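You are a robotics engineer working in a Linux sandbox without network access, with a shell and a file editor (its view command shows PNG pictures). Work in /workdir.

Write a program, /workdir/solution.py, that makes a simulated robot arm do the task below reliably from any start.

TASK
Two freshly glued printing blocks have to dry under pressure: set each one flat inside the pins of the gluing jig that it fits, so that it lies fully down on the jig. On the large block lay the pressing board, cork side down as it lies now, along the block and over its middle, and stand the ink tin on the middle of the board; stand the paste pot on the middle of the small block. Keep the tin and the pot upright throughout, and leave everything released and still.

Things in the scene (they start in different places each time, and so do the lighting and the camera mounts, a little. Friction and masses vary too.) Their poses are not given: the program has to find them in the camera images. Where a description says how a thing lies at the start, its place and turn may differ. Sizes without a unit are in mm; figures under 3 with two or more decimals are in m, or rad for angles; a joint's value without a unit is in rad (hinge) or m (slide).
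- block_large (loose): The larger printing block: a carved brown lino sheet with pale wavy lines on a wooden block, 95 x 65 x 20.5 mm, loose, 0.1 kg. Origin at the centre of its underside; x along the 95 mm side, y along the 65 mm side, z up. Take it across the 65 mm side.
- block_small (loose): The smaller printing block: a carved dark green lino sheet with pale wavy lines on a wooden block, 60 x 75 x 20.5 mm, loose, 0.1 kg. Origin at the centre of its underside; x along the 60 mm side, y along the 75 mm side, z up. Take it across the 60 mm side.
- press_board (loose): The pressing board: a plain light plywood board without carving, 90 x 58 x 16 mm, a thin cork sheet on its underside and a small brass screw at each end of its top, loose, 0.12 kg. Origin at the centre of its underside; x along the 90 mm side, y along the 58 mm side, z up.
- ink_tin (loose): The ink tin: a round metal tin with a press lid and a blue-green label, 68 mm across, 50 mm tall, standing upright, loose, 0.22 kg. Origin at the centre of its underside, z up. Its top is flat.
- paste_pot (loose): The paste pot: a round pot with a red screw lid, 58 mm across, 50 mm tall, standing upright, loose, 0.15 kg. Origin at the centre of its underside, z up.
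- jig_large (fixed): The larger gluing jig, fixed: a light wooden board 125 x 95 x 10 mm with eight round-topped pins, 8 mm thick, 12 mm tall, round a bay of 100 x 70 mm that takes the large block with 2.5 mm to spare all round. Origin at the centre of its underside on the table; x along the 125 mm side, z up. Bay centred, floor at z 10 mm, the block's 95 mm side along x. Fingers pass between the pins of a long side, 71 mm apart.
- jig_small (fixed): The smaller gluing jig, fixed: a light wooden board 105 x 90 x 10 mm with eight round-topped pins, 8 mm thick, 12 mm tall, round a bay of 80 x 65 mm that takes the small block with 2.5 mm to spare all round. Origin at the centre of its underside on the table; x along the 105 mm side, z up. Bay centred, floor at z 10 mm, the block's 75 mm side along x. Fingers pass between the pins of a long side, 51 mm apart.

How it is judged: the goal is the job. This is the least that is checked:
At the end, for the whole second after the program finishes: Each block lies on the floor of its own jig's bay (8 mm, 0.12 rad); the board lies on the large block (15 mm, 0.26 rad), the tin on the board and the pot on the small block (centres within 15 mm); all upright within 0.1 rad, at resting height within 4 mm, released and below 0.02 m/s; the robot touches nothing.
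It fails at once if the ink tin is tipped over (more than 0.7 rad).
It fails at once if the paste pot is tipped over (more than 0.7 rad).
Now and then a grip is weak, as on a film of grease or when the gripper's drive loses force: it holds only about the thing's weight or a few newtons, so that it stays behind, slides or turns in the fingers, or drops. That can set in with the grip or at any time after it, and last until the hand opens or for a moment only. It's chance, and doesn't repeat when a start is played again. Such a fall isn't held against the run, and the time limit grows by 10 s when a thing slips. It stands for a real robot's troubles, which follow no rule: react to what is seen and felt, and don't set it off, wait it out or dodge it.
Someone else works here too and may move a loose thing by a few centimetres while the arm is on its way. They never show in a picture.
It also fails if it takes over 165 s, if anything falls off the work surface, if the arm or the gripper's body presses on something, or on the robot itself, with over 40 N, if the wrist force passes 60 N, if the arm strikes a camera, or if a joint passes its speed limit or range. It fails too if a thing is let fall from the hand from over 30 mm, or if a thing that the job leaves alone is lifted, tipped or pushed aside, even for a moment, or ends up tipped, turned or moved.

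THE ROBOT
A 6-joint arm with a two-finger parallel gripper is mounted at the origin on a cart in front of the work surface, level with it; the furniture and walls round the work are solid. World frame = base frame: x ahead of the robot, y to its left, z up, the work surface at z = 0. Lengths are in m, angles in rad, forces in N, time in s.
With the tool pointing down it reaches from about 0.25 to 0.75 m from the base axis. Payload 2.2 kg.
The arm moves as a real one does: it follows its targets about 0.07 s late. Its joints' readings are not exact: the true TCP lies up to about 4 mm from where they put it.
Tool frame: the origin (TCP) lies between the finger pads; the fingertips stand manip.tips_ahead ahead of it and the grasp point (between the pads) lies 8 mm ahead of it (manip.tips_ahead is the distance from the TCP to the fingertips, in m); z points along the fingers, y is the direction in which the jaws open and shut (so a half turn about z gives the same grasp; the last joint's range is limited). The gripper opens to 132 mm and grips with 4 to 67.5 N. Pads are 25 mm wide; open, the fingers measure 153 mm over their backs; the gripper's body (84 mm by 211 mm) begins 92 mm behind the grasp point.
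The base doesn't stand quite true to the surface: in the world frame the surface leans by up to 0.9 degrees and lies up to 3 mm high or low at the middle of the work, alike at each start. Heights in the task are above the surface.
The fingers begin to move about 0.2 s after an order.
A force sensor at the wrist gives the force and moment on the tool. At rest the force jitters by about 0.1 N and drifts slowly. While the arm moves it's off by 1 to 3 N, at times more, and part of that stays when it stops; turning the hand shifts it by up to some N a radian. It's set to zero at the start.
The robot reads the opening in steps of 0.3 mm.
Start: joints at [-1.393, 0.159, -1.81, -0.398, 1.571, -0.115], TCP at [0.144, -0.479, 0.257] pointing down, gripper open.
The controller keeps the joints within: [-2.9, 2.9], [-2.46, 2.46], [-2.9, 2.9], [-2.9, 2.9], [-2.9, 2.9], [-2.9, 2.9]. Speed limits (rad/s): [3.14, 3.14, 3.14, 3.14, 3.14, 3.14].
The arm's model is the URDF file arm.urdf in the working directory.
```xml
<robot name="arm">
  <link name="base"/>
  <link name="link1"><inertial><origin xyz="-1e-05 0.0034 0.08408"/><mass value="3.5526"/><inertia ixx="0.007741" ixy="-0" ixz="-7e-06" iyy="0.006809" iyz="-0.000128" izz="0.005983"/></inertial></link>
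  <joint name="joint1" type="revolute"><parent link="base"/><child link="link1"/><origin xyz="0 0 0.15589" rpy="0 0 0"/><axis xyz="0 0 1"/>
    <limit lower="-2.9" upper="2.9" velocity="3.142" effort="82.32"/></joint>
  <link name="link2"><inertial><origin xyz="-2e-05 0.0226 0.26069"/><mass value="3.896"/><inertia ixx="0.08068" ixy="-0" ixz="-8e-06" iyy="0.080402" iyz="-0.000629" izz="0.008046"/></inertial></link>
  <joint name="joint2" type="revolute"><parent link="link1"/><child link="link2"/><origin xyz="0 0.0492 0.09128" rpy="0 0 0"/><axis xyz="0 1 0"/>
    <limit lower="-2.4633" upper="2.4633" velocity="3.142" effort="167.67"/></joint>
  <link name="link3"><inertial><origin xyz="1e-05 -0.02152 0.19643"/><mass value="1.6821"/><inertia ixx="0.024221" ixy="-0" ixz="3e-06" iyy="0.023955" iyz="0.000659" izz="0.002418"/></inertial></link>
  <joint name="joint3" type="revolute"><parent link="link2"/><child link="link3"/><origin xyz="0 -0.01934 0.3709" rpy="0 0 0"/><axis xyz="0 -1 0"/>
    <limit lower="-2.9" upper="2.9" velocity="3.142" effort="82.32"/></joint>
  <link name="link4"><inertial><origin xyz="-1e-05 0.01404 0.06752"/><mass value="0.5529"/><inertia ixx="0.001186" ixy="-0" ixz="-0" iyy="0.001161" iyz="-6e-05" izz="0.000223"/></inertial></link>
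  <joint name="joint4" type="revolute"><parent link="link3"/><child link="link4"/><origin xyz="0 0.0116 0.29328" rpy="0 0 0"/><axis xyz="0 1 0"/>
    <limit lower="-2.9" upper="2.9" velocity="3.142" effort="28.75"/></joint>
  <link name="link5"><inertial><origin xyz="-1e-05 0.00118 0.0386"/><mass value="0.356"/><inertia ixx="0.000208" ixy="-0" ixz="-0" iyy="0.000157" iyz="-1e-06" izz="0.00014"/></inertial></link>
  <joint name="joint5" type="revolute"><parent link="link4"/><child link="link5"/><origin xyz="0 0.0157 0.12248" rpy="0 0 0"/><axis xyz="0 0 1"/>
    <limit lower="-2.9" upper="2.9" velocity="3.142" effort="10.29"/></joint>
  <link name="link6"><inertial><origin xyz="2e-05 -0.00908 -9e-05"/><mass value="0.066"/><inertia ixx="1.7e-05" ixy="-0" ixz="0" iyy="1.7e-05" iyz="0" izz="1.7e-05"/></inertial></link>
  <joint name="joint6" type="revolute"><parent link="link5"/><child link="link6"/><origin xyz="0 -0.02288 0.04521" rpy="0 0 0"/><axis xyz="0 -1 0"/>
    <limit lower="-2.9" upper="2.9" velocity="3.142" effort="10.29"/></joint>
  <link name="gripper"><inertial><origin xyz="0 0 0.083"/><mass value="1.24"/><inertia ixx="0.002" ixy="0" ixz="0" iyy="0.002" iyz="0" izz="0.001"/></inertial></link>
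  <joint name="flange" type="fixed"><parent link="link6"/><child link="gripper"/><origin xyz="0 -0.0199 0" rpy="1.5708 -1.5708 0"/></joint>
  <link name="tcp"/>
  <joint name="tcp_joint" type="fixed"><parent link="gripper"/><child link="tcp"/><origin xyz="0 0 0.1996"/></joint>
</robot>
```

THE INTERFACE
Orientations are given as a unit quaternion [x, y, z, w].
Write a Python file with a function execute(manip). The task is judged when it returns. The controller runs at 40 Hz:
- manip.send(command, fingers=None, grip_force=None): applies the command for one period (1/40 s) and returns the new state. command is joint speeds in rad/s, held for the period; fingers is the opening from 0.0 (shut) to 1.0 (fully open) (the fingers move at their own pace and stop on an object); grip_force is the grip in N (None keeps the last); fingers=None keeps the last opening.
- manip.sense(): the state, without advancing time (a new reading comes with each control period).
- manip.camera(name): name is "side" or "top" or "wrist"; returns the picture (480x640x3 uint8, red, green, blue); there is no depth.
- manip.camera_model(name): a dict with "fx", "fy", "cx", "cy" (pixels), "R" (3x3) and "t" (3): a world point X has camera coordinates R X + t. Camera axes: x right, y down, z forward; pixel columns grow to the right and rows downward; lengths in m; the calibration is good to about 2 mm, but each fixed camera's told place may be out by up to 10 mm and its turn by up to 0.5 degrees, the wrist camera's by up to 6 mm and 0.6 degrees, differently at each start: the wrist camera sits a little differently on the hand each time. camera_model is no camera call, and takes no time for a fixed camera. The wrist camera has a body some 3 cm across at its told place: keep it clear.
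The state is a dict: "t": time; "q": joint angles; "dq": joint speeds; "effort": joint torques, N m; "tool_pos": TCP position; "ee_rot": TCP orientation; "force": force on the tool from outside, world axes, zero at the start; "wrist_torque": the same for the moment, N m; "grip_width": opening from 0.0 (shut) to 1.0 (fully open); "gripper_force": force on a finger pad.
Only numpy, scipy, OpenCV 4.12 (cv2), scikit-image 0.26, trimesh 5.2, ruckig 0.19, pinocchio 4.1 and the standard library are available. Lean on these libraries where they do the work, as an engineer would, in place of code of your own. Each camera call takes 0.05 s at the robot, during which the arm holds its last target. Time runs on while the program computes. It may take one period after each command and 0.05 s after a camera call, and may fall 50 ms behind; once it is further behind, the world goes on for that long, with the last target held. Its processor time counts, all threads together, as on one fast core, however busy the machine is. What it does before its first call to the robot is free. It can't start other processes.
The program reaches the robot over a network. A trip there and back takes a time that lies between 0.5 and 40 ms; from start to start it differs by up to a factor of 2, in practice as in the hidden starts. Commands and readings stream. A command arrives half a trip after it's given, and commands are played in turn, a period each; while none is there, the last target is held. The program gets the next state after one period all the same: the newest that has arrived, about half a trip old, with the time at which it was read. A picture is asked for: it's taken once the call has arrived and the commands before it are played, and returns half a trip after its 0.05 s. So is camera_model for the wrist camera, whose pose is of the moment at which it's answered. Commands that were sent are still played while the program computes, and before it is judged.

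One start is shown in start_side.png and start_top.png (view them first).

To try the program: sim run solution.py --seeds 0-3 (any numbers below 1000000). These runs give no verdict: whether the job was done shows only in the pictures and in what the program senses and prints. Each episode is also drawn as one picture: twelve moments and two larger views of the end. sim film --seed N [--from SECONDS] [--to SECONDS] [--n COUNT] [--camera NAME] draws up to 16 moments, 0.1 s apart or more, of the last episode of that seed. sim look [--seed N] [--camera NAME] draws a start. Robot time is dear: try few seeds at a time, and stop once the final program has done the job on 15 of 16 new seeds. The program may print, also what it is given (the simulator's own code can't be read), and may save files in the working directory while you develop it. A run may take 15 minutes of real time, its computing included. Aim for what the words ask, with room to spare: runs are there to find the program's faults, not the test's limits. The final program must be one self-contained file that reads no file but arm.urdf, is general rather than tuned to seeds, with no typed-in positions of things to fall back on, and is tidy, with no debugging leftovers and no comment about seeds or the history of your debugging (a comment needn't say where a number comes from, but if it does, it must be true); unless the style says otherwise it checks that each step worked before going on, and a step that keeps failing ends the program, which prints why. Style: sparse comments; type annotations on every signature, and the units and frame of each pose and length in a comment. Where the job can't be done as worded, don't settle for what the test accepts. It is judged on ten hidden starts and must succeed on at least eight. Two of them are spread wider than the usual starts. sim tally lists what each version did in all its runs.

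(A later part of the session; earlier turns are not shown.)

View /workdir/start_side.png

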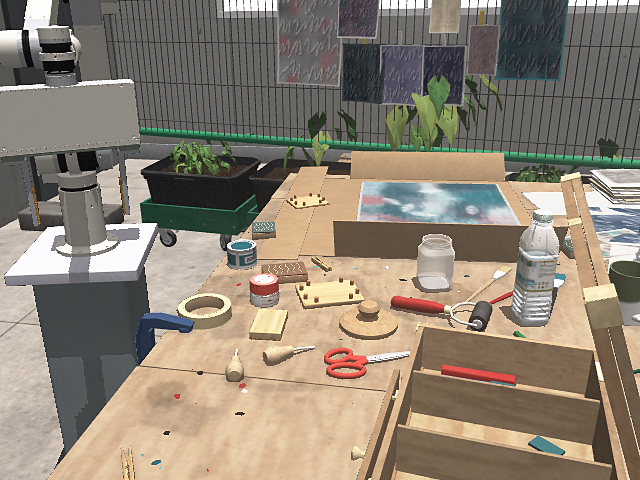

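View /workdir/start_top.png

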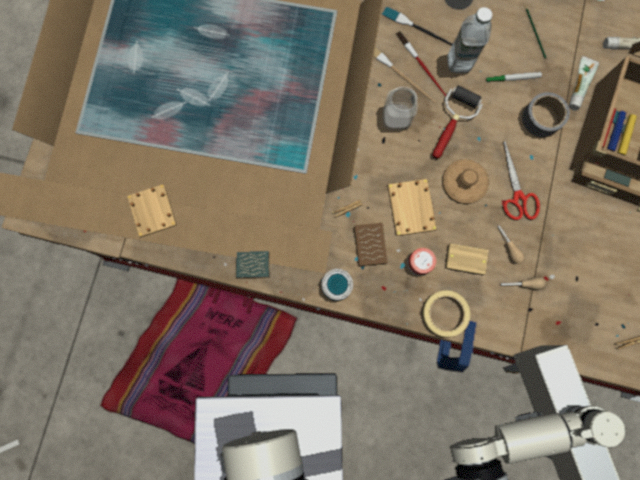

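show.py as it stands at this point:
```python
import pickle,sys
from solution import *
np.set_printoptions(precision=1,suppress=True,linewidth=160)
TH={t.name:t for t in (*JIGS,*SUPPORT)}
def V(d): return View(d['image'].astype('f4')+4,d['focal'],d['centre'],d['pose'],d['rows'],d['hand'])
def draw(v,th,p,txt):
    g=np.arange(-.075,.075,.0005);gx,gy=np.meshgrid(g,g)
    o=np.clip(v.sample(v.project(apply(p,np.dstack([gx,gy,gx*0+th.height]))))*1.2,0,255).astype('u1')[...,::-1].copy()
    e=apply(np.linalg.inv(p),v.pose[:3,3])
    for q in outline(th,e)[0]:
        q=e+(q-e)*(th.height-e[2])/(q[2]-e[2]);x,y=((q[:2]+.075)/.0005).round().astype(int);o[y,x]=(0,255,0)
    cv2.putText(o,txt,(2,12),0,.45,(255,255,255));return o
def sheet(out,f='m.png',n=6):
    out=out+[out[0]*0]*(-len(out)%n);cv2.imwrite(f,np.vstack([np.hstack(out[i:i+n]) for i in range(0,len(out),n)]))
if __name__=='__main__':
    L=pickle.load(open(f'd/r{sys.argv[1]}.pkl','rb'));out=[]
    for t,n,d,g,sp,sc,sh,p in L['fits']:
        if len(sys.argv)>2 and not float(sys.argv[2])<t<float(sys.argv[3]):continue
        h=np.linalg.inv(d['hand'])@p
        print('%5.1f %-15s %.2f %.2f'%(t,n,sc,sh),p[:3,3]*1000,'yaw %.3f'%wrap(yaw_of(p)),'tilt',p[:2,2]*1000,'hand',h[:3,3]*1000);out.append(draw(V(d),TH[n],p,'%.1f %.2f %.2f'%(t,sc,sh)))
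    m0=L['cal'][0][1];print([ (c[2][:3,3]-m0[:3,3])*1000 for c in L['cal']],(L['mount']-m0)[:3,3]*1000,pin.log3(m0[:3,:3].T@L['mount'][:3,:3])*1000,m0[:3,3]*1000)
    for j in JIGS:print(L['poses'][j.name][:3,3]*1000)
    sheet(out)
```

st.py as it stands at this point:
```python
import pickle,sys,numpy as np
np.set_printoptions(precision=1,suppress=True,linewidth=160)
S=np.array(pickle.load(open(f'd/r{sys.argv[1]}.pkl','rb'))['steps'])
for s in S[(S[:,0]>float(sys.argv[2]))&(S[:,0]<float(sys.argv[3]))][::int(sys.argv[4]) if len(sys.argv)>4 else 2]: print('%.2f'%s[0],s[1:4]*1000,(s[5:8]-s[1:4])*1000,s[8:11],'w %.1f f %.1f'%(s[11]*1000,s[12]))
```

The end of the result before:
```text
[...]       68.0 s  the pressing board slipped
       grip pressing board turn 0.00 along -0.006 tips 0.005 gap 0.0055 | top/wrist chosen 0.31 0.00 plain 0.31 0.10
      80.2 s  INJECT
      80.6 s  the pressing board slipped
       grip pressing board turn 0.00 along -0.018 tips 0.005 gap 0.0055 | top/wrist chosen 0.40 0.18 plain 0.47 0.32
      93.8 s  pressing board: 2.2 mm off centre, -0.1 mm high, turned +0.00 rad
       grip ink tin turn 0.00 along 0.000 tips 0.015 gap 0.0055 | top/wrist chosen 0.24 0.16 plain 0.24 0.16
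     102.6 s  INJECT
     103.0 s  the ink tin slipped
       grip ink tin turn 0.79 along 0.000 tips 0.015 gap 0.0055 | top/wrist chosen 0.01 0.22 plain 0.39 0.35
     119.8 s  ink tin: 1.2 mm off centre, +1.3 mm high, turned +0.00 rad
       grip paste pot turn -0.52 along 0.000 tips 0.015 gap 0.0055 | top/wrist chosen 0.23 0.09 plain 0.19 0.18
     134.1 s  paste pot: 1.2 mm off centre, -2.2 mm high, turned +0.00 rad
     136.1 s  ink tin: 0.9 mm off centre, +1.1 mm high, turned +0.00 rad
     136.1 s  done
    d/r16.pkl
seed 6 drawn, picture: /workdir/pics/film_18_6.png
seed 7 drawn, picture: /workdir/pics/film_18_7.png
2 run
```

```bash
cd /workdir; python show.py 17 31 50 | head -40; mv m.png a.png;  python show.py 17 110 133; mv m.png b.png; python show.py 16 47 69; python st.py 17 40.6 42.2 3; python st.py 17 116.3 117.8 3;python st.py 16 66.8 68.3 3
python -c "
import cv2,numpy as np
cv2.imwrite('m.png',np.vstack([cv2.imread(f) for f in ('a.png','b.png','m.png')]))"
```

View /workdir/m.png

```text
 36.4 large block     0.65 0.96 [ 608.4 -241.5   17.1] yaw -0.226 tilt [-25.3  60.8] hand [ 38.5   3.3 120.6]
 36.4 large block     0.65 0.96 [ 608.4 -241.5   16.9] yaw -0.227 tilt [-23.4  57.9] hand [ 38.5   3.3 120.7]
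 36.4 large block     0.65 0.68 [ 622.  -243.6   16.4] yaw -0.225 tilt [-31.7  -0.1] hand [ 52.3   3.6 121.3]
 37.0 ink tin         0.32 0.68 [ 499.8 -255.     0.7] yaw 0.000 tilt [-0.  0.] hand [-66.6  30.4 135.8]
 37.0 ink tin         0.32 0.22 [ 524.2 -258.7    0.7] yaw 0.000 tilt [0. 0.] hand [-41.9  31.1 135.9]
 37.0 ink tin         0.32 0.40 [ 503.9 -260.8    1. ] yaw 0.000 tilt [-0.  0.] hand [-61.8  35.7 135.5]
 37.0 paste pot       1.61 0.97 [ 570.7 -337.8   -0.2] yaw -0.000 tilt [0. 0.] hand [ 14.2 103.6 137. ]
 38.6 large block     0.81 0.95 [ 609.  -242.1   18.4] yaw -0.227 tilt [ -5.9 115.1] hand [20.1  1.2 63.7]
 38.6 large block     0.81 0.73 [ 623.2 -243.4   15.9] yaw -0.227 tilt [-44.2   9.3] hand [34.1 -0.7 66.3]
 38.6 large block     0.81 0.63 [ 604.6 -239.1   15.3] yaw -0.227 tilt [-41.1   5.2] hand [15.1 -0.7 66.8]
 41.9 large block     0.81 0.74 [ 607.5 -239.    18.6] yaw -0.230 tilt [-17.9   4.2] hand [-1.2 -0.2 23. ]
 41.9 large block     0.81 0.79 [ 607.5 -238.7   16.7] yaw -0.228 tilt [-18.7   4.3] hand [-1.3 -0.5 24.8]
 41.9 large block     0.81 0.67 [ 606.3 -239.9    7.6] yaw -0.246 tilt [-11.5   2.9] hand [-2.2  0.9 34. ]
 45.1 large block     0.67 0.99 [ 610.5 -241.2   15.9] yaw -0.250 tilt [-102.5   51.2] hand [ 39.1   1.  121.7]
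 45.1 large block     0.67 0.99 [ 610.5 -241.1   15.7] yaw -0.249 tilt [-100.3   48.6] hand [ 39.1   1.  121.8]
 45.1 large block     0.67 0.69 [ 624.7 -244.2   16.8] yaw -0.245 tilt [-66.9  10.6] hand [ 53.6   0.8 120.8]
 45.9 ink tin         0.31 0.49 [ 499.4 -253.6    0.6] yaw 0.000 tilt [ 0. -0.] hand [-65.5  37.8 135.9]
 45.9 ink tin         0.31 0.39 [ 522.  -270.2    0.5] yaw -0.000 tilt [0. 0.] hand [-39.7  48.9 136. ]
 45.9 ink tin         0.31 0.29 [ 524.6 -254.3    0.4] yaw -0.000 tilt [0. 0.] hand [-40.8  32.8 136.2]
 45.9 paste pot       1.57 0.97 [ 570.9 -337.4   -0.3] yaw -0.000 tilt [0. 0.] hand [ 23.  103.4 137.1]
 47.4 large block     0.81 0.99 [ 610.6 -240.1   15.9] yaw -0.249 tilt [-101.5   44.5] hand [20.7 -0.8 66.1]
 47.4 large block     0.81 0.70 [ 625.6 -243.1   16.8] yaw -0.246 tilt [-87.4  -3.6] hand [36.  -1.6 65.3]
 47.4 large block     0.81 0.82 [ 609.  -239.5   16. ] yaw -0.249 tilt [-72.8  28.1] hand [19.1 -1.  66.1]
[array([ 0.1, -1.9,  0.7]), array([ 1.3, -1.8,  1.4])] [ 1.3 -1.8  2.6] [-3.3 -4.3 25.2] [  66.3   11.6 -179.6]
[ 609.5 -234.9    0.4]
[598.8 261.6  -2.2]
112.1 paste pot       0.56 0.98 [571.  177.1  -1.3] yaw 0.000 tilt [-56.6  12.5] hand [ 33.5 -16.2 136.9]
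112.1 paste pot       0.56 0.98 [571.4 176.9  -0.9] yaw 0.000 tilt [-63.6  16.6] hand [ 33.9 -15.9 136.4]
114.2 paste pot       1.59 0.82 [566.7 178.1  -1.1] yaw 0.000 tilt [-0.2  0.2] hand [-0.5 -1.9 80.9]
117.5 paste pot       1.59 0.97 [567.  180.4   1.5] yaw 0.303 tilt [4.2 1.3] hand [ 2.  -0.9 31.3]
120.6 paste pot       0.50 0.97 [565.3 179.8  -2. ] yaw 0.000 tilt [-37.9  12.1] hand [ 38.   -1.4 135.8]
120.6 paste pot       0.50 0.97 [565.8 179.9  -1.5] yaw 0.000 tilt [-45.4  11.3] hand [ 38.4  -1.3 135.3]
122.7 paste pot       1.65 0.86 [562.6 180.8  -1.3] yaw 0.000 tilt [-0.2  0.1] hand [-0.2 -1.5 81.1]
125.9 paste pot       1.65 0.89 [561.8 183.2   0.2] yaw 0.310 tilt [-7.7 -2.2] hand [ 1.5 -1.9 32.2]
126.5 paste pot       1.65 0.87 [560.7 183.    7.3] yaw 0.310 tilt [-5.7 -1.7] hand [ 1.5 -1.9 32.3]
128.1 paste pot       1.65 0.89 [602.2 263.1  51. ] yaw -0.115 tilt [-11.   -0.6] hand [ 1.5 -1.8 32.2]
132.1 paste pot       1.52 0.97 [603.6 260.7  27.5] yaw -0.000 tilt [-0.3  0.3] hand [ 41.3   4.2 110.7]
[array([ 0.1, -1.9,  0.7]), array([ 1.3, -1.8,  1.4])] [ 1.3 -1.8  2.6] [-3.3 -4.3 25.2] [  66.3   11.6 -179.6]
[ 609.5 -234.9    0.4]
[598.8 261.6  -2.2]
 49.4 small block     1.34 0.81 [ 611.5 -293.5    8.3] yaw 0.175 tilt [5.1 9.2] hand [ 38.7   3.1 132.2]
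 49.4 small block     1.34 0.83 [ 611.6 -293.4    7.7] yaw 0.175 tilt [0.6 3.8] hand [ 38.8   3.  132.8]
 49.4 small block     1.34 0.82 [ 611.1 -294.6   10. ] yaw 0.175 tilt [14.7 62.2] hand [ 38.1   4.  130.4]
 51.6 small block     1.50 0.97 [ 610.1 -292.     8.6] yaw 0.172 tilt [-0. -0.] hand [ 7.7 -2.1 49.1]
 51.6 small block     1.50 0.76 [ 604.6 -293.     8.6] yaw 0.174 tilt [ 0. -0.] hand [ 2.1 -2.2 49. ]
 51.6 small block     1.50 0.43 [ 611.1 -297.2    3.4] yaw 0.234 tilt [-0.1 -0. ] hand [ 7.7  3.1 54.2]
 53.9 small block     1.50 0.60 [ 609.1 -290.6    2.1] yaw 0.164 tilt [-0.6  0.1] hand [-0.9 -0.9 36.2]
 53.9 small block     1.50 0.60 [ 608.8 -290.9   -1.3] yaw 0.166 tilt [-4.5 -0.6] hand [-1.2 -0.6 39.5]
 53.9 small block     1.50 0.72 [ 607.9 -291.8  -10.1] yaw 0.167 tilt [-5.  -0.7] hand [-2.3  0.1 48.4]
 54.5 small block     1.50 0.68 [ 607.5 -290.1    7.6] yaw 0.166 tilt [ 1.7 -1.4] hand [-1.4 -0.8 37.5]
 54.5 small block     1.50 0.72 [ 607.8 -290.2    5.8] yaw 0.165 tilt [ 0.7 -1.6] hand [-1.1 -0.7 39.2]
 54.5 small block     1.50 0.75 [ 606.9 -291.    -2.8] yaw 0.167 tilt [-1.6 -2. ] hand [-2.1  0.  47.8]
 55.6 small block     1.50 0.69 [ 608.1 -289.6   45.2] yaw 0.207 tilt [-2.1 -0.5] hand [-1.2 -1.  35.3]
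 55.6 small block     1.50 0.68 [ 607.8 -290.1   39.8] yaw 0.208 tilt [-4.5 -1.1] hand [-1.6 -0.5 40.7]
 55.6 small block     1.50 0.67 [ 607.6 -290.5   35.2] yaw 0.207 tilt [-5.3 -1.2] hand [-1.9 -0.2 45.3]
 60.1 small block     1.58 1.00 [ 610.7 -288.9   11.1] yaw 0.239 tilt [0.9 0.6] hand [ 38.9   0.6 128.9]
 61.3 pressing board  1.38 0.89 [ 451.6 -323.7    0.5] yaw 0.702 tilt [-0.  0.] hand [ 41.1  -3.2 138.5]
 61.6 paste pot       1.57 0.97 [ 438.9 -199.6    1.1] yaw -0.000 tilt [0.  0.1] hand [ 106.  -109.8  137.7]
 61.6 paste pot       1.57 0.42 [ 440.7 -208.3    1.9] yaw -0.000 tilt [0.1 0. ] hand [ 102.2 -101.8  136.9]
 63.2 pressing board  1.31 0.85 [ 451.  -323.6    0.5] yaw 0.701 tilt [0.  0.1] hand [15.6 -1.3 81.9]
 67.0 pressing board  1.31 0.78 [ 450.4 -323.6    1.9] yaw 0.695 tilt [4.2 3.5] hand [ 5.7 -0.  24.3]
 67.0 pressing board  1.31 0.75 [ 450.3 -323.7    1.5] yaw 0.694 tilt [4.9 3.9] hand [ 5.6 -0.1 24.7]
 67.6 pressing board  1.31 0.74 [ 449.6 -323.     9.4] yaw 0.695 tilt [6.  2.7] hand [ 5.7 -0.  24.2]
 67.6 pressing board  1.31 0.73 [ 449.6 -323.     9. ] yaw 0.695 tilt [5.7 2.3] hand [ 5.6 -0.1 24.6]
[array([-2.1,  2.1,  0.3]), array([-1.9,  2.1,  0.7])] [-1.9  2.1 -2.7] [ 8.9 -7.  15.3] [  66.3   11.6 -179.6]
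[575.1 272.5  -2.3]
[ 609.7 -288.1    3. ]
40.62 [ 608.  -239.3   48.8] [ 0.7 -0.1  2.6] [-0.5  0.6  0.3] w 75.9 f 0.0
40.69 [ 608.  -239.3   46.9] [ 0.7 -0.1  2.6] [-0.7 -0.5  0.4] w 75.9 f 0.0
40.77 [ 608.  -239.3   45. ] [ 0.7 -0.1  2.6] [-0.5 -0.4 -0.3] w 75.9 f 0.0
40.84 [ 608.  -239.3   43.2] [ 0.7 -0.1  2.6] [-1.   0.1  0. ] w 75.9 f 0.0
40.92 [ 608.  -239.3   41.5] [ 0.7 -0.1  2.4] [-0.8  0.1 -0.1] w 75.9 f 0.0
40.99 [ 608.  -239.3   41. ] [ 0.6 -0.1  1.1] [-0.3 -0.4  0.3] w 75.9 f 0.0
41.07 [ 608.  -239.3   41. ] [ 0.5 -0.   0.4] [-0.6 -0.1 -0.6] w 75.9 f 0.0
41.14 [ 608.  -239.3   41. ] [ 0.5 -0.   0.4] [-0.7 -0.1 -0.2] w 75.9 f 0.0
41.22 [ 608.  -239.3   41. ] [ 0.5 -0.   0.4] [-0.6 -0.2 -0.3] w 74.9 f 0.0
41.29 [ 608.  -239.3   41. ] [ 0.5 -0.1  0.4] [-1.1 -1.1 -0.1] w 65.7 f 29.7
41.37 [ 608.  -239.3   41. ] [ 0.5 -0.1  0.4] [-1.5 -0.3 -0.1] w 65.7 f 29.6
41.44 [ 608.  -239.3   41. ] [ 0.6 -0.2  0.6] [-1.4 -2.1  2.6] w 65.2 f 22.5
41.52 [ 608.  -239.3   41. ] [ 0.7 -0.1  0.6] [-0.   1.1 -0.1] w 64.9 f 5.0
41.59 [ 608.  -239.3   41. ] [ 0.7 -0.1  0.6] [-0.8  0.2 -0.1] w 64.9 f 4.6
41.67 [ 608.  -239.3   41. ] [ 0.7 -0.1  0.5] [-0.8 -0.1  0. ] w 64.9 f 4.6
41.74 [ 608.  -239.3   41. ] [ 0.7 -0.1  0.5] [-0.9  0.3 -0. ] w 64.9 f 4.6
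41.88 [ 608.  -239.3   41. ] [ 0.7 -0.1  0.5] [-0.8  0.1  0. ] w 64.9 f 4.6
41.96 [ 608.  -239.3   41. ] [ 0.7 -0.1  0.5] [-0.9  0.1  0.1] w 64.9 f 4.6
42.03 [ 608.  -239.3   41. ] [ 0.7 -0.1  0.5] [-0.7  0.1 -0.1] w 64.9 f 4.6
42.11 [ 608.  -239.3   41. ] [ 0.7 -0.1  0.5] [-0.6  0.2 -0. ] w 64.9 f 4.6
42.18 [ 608.  -239.3   41. ] [ 0.7 -0.1  0.6] [-0.8  0.   0.1] w 64.9 f 4.6
116.31 [565.8 177.8  38.5] [0.7 0.3 2.5] [-1.  -0.5 -0.2] w 68.9 f 0.0
116.38 [565.8 177.8  36.6] [0.7 0.3 2.5] [-0.8 -0.3 -0.3] w 68.9 f 0.0
116.46 [565.8 177.8  34.7] [0.7 0.3 2.5] [-0.8  0.1  0. ] w 68.9 f 0.0
116.53 [565.8 177.8  33. ] [0.7 0.3 2.4] [-0.7 -0.5 -0.1] w 68.9 f 0.0
116.61 [565.8 177.8  32.4] [0.6 0.3 1.2] [-0.9 -0.5 -0.4] w 68.9 f 0.0
116.68 [565.8 177.8  32.4] [0.4 0.3 0.3] [-1.2 -0.7 -0.5] w 68.9 f 0.0
116.76 [565.8 177.8  32.4] [0.4 0.4 0.3] [-1.1 -0.6 -0.2] w 68.9 f 0.0
116.83 [565.8 177.8  32.4] [0.4 0.4 0.4] [-1.  -0.4 -0.1] w 68.9 f 0.0
116.91 [565.8 177.8  32.4] [0.4 0.4 0.3] [-1.9 -2.2  1.9] w 59.5 f 5.1
116.98 [565.8 177.8  32.4] [0.4 0.4 0.4] [-1.4 -0.2  0.5] w 58.7 f 29.4
117.06 [565.8 177.8  32.4] [0.4 0.4 0.4] [-1.4 -0.5  0.6] w 58.7 f 29.4
117.13 [565.8 177.8  32.4] [0.5 0.5 0.4] [-0.5  0.4 -0.4] w 57.4 f 12.6
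117.21 [565.8 177.8  32.4] [0.5 0.5 0.4] [-0.7 -0.7  0.5] w 57.4 f 6.3
117.28 [565.8 177.8  32.4] [0.5 0.5 0.4] [-0.8 -0.5 -0.3] w 57.6 f 6.1
117.36 [565.8 177.8  32.4] [0.5 0.5 0.4] [-0.9 -0.3 -0.2] w 57.6 f 6.1
117.50 [565.8 177.8  32.4] [0.5 0.5 0.4] [-0.7 -0.3 -0.1] w 57.6 f 6.1
117.58 [565.8 177.8  32.4] [0.5 0.5 0.4] [-0.7 -0.6 -0.3] w 57.6 f 6.1
117.65 [565.8 177.8  32.4] [0.4 0.5 0.4] [-1.1 -0.3 -0.1] w 57.6 f 6.1
117.72 [565.8 177.8  32.4] [0.4 0.5 0.4] [-0.7 -0.7 -0.3] w 57.6 f 6.1
66.82 [ 445.6 -326.9   25.9] [ 0.4 -0.4  0.3] [-0.7 -0.2  0.5] w 57.6 f 30.0
66.96 [ 445.6 -326.9   25.9] [ 0.4 -0.4  0.3] [-0.6 -0.3  0.5] w 57.6 f 30.0
67.03 [ 445.6 -326.9   26.4] [ 0.4 -0.4 -0.2] [-0.5 -0.4  0.7] w 57.6 f 30.0
67.11 [ 445.6 -326.9   28.9] [ 0.4 -0.4 -2.7] [-0.4 -0.2  0.5] w 57.6 f 30.0
67.18 [ 445.6 -326.9   32.2] [ 0.1 -0.1 -5.1] [-0.3  0.1 -1.3] w 57.6 f 30.0
67.26 [ 445.6 -326.9   33.8] [-0.3  0.3 -3.7] [-0.7 -0.4 -0.9] w 57.6 f 30.0
67.33 [ 445.6 -326.9   33.9] [-0.1  0.1 -0.9] [-0.2  0.  -0.6] w 57.6 f 30.0
67.41 [ 445.6 -326.9   33.9] [-0.1  0.  -0.2] [-0.8 -0.3 -0.9] w 57.6 f 30.0
67.48 [ 445.6 -326.9   33.9] [-0.2  0.2 -0.3] [-1.  -0.2 -1.4] w 57.6 f 30.0
67.62 [ 445.6 -326.9   33.9] [-0.3  0.3 -0.4] [-1.1 -0.3 -1.6] w 57.6 f 30.0
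67.70 [ 445.6 -326.9   35.2] [-0.4  0.3 -1.6] [-0.7 -0.4 -1.8] w 57.6 f 30.0
67.78 [ 445.6 -326.9   40.8] [-0.7  0.6 -5.9] [-0.  -0.7 -1.4] w 57.6 f 10.0
67.85 [ 445.6 -326.9   51.5] [ -1.3   1.2 -11.7] [-0.3 -0.  -0.9] w 43.9 f 0.0
67.92 [ 445.6 -326.9   58.8] [-0.8  0.8 -8.2] [-1.1 -0.2 -0.3] w 10.5 f 0.0
68.00 [ 445.6 -326.9   59.7] [ 0.7 -0.6  1. ] [-1.4  0.   1.7] w 2.2 f 0.0
68.08 [ 445.6 -326.9   59.7] [ 1.3 -1.2  3.3] [-0.3 -0.9  0.2] w 0.5 f 0.0
68.15 [ 445.6 -326.9   59.7] [ 1.  -1.   3.1] [-0.6 -0.1 -0.9] w 0.5 f 0.0
68.22 [ 445.6 -326.9   59.7] [ 1.1 -1.   3.1] [-0.3 -0.3 -0.5] w 0.5 f 0.0
```

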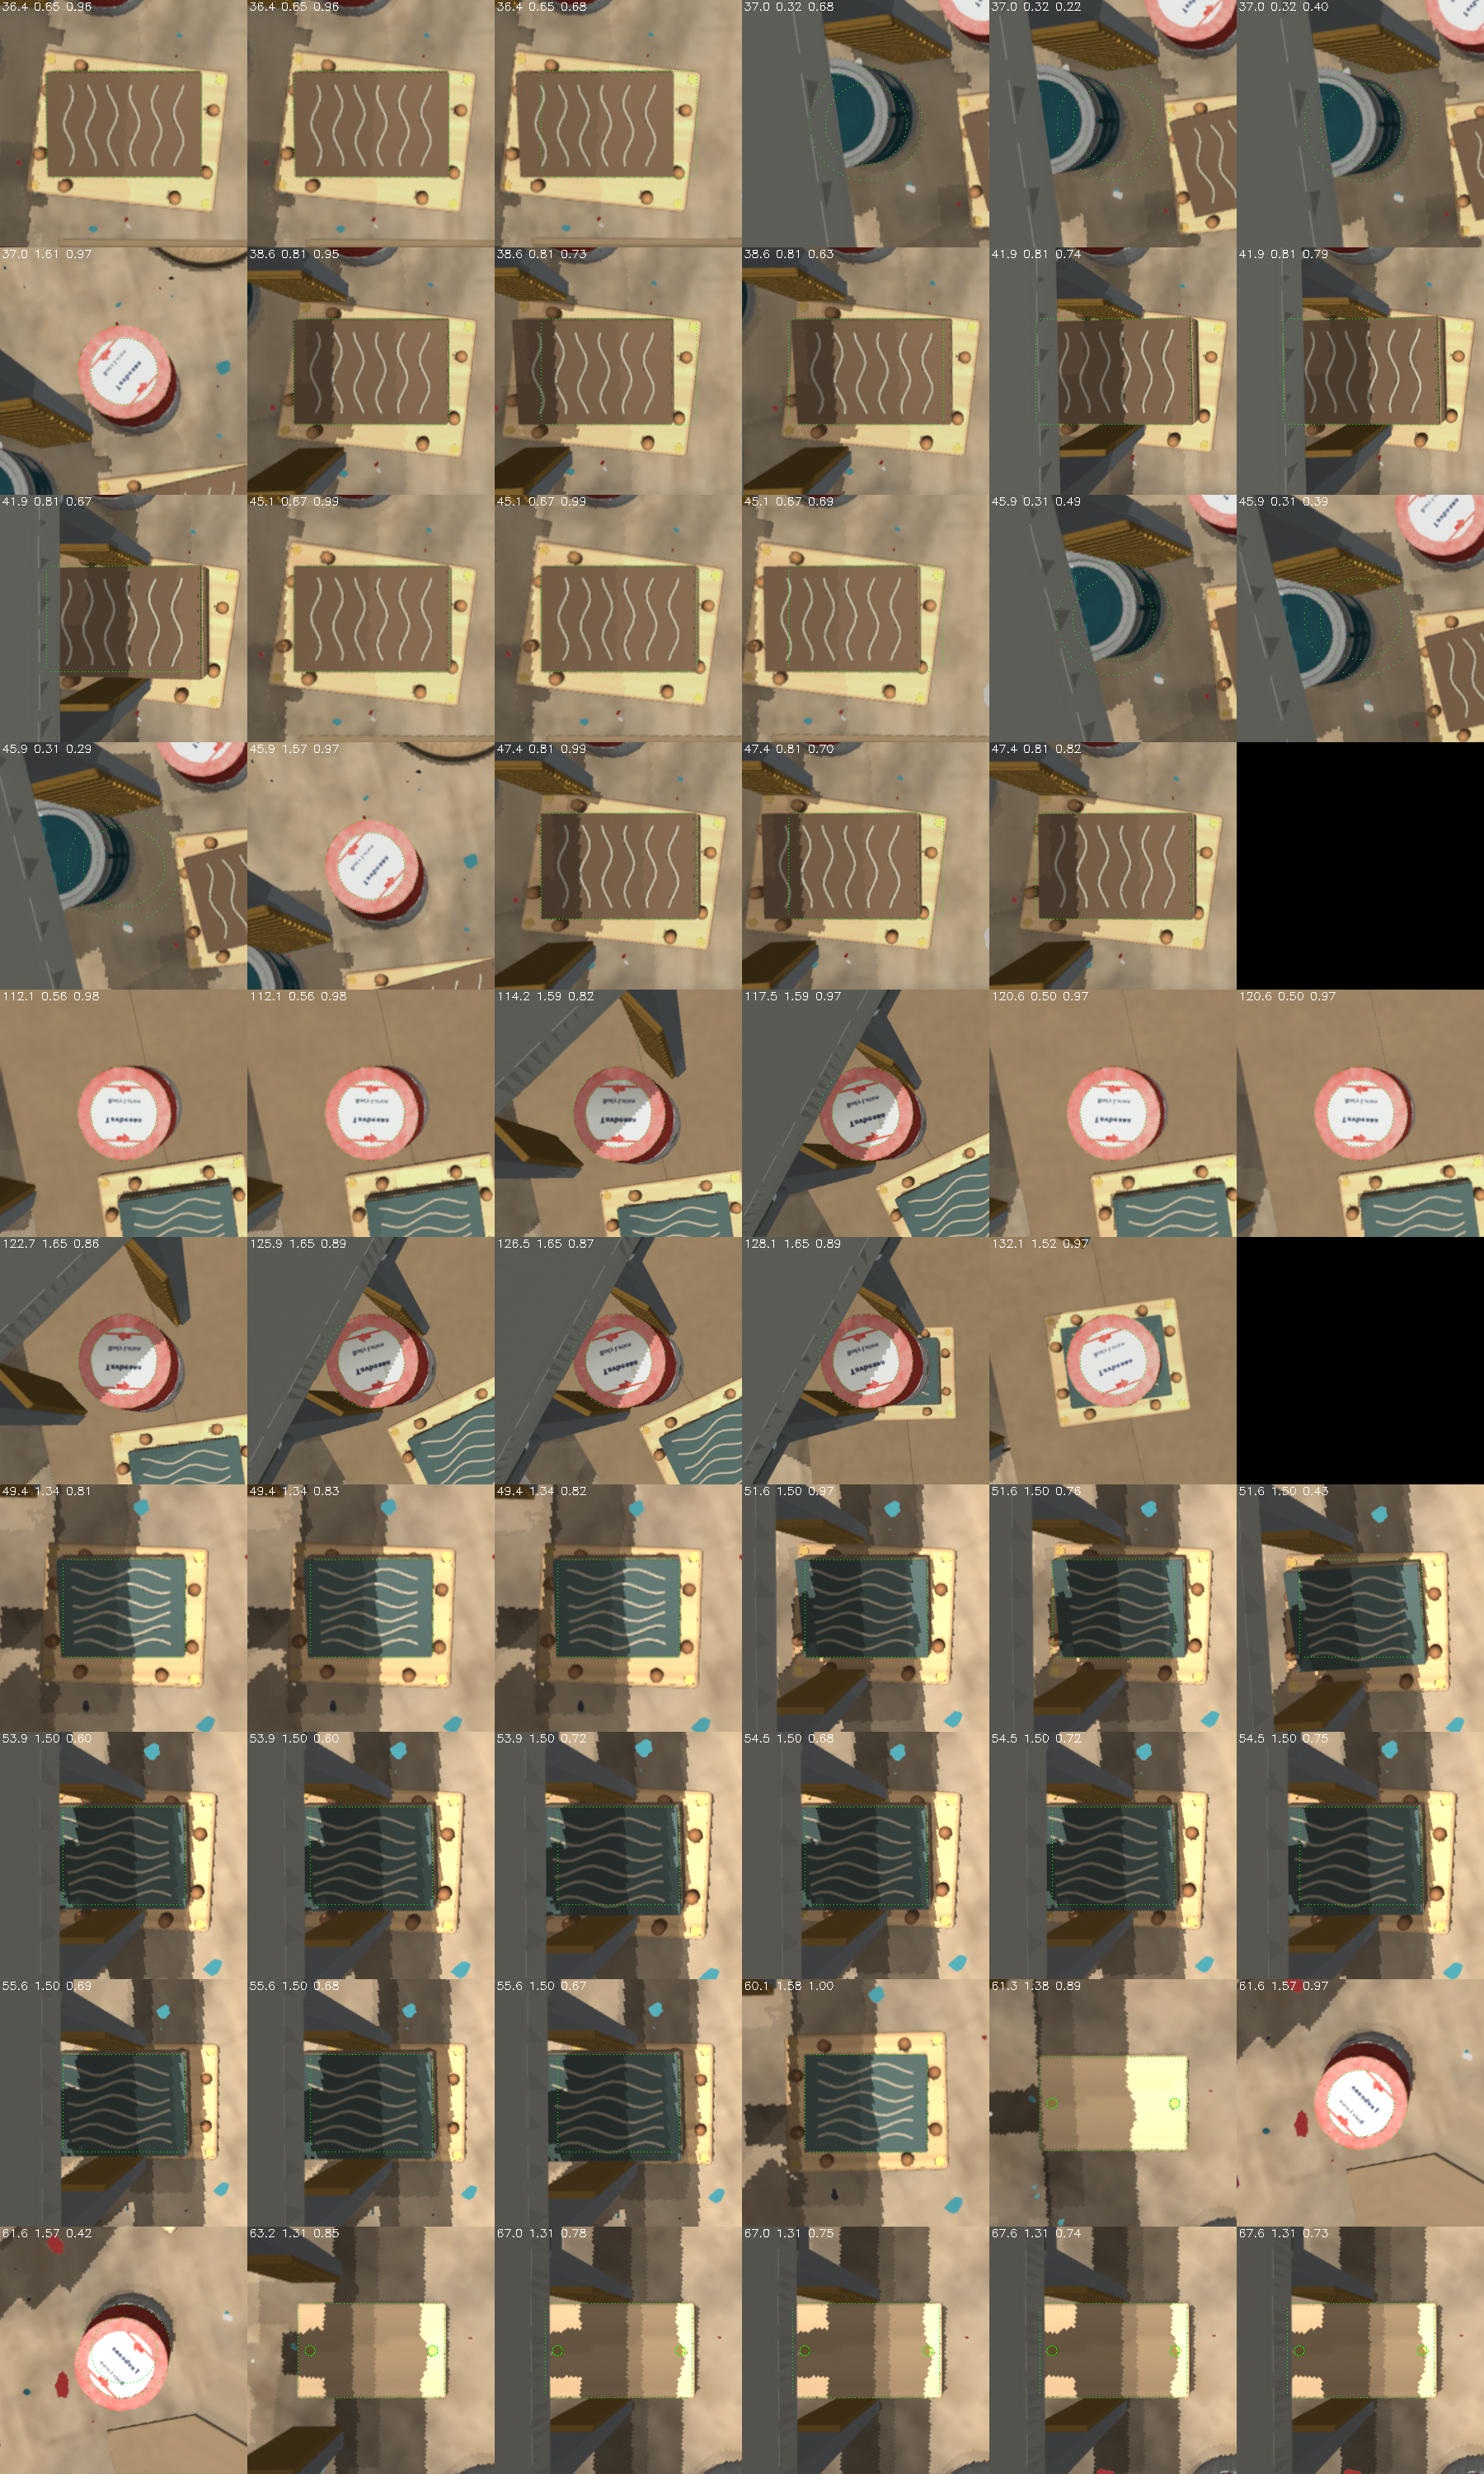

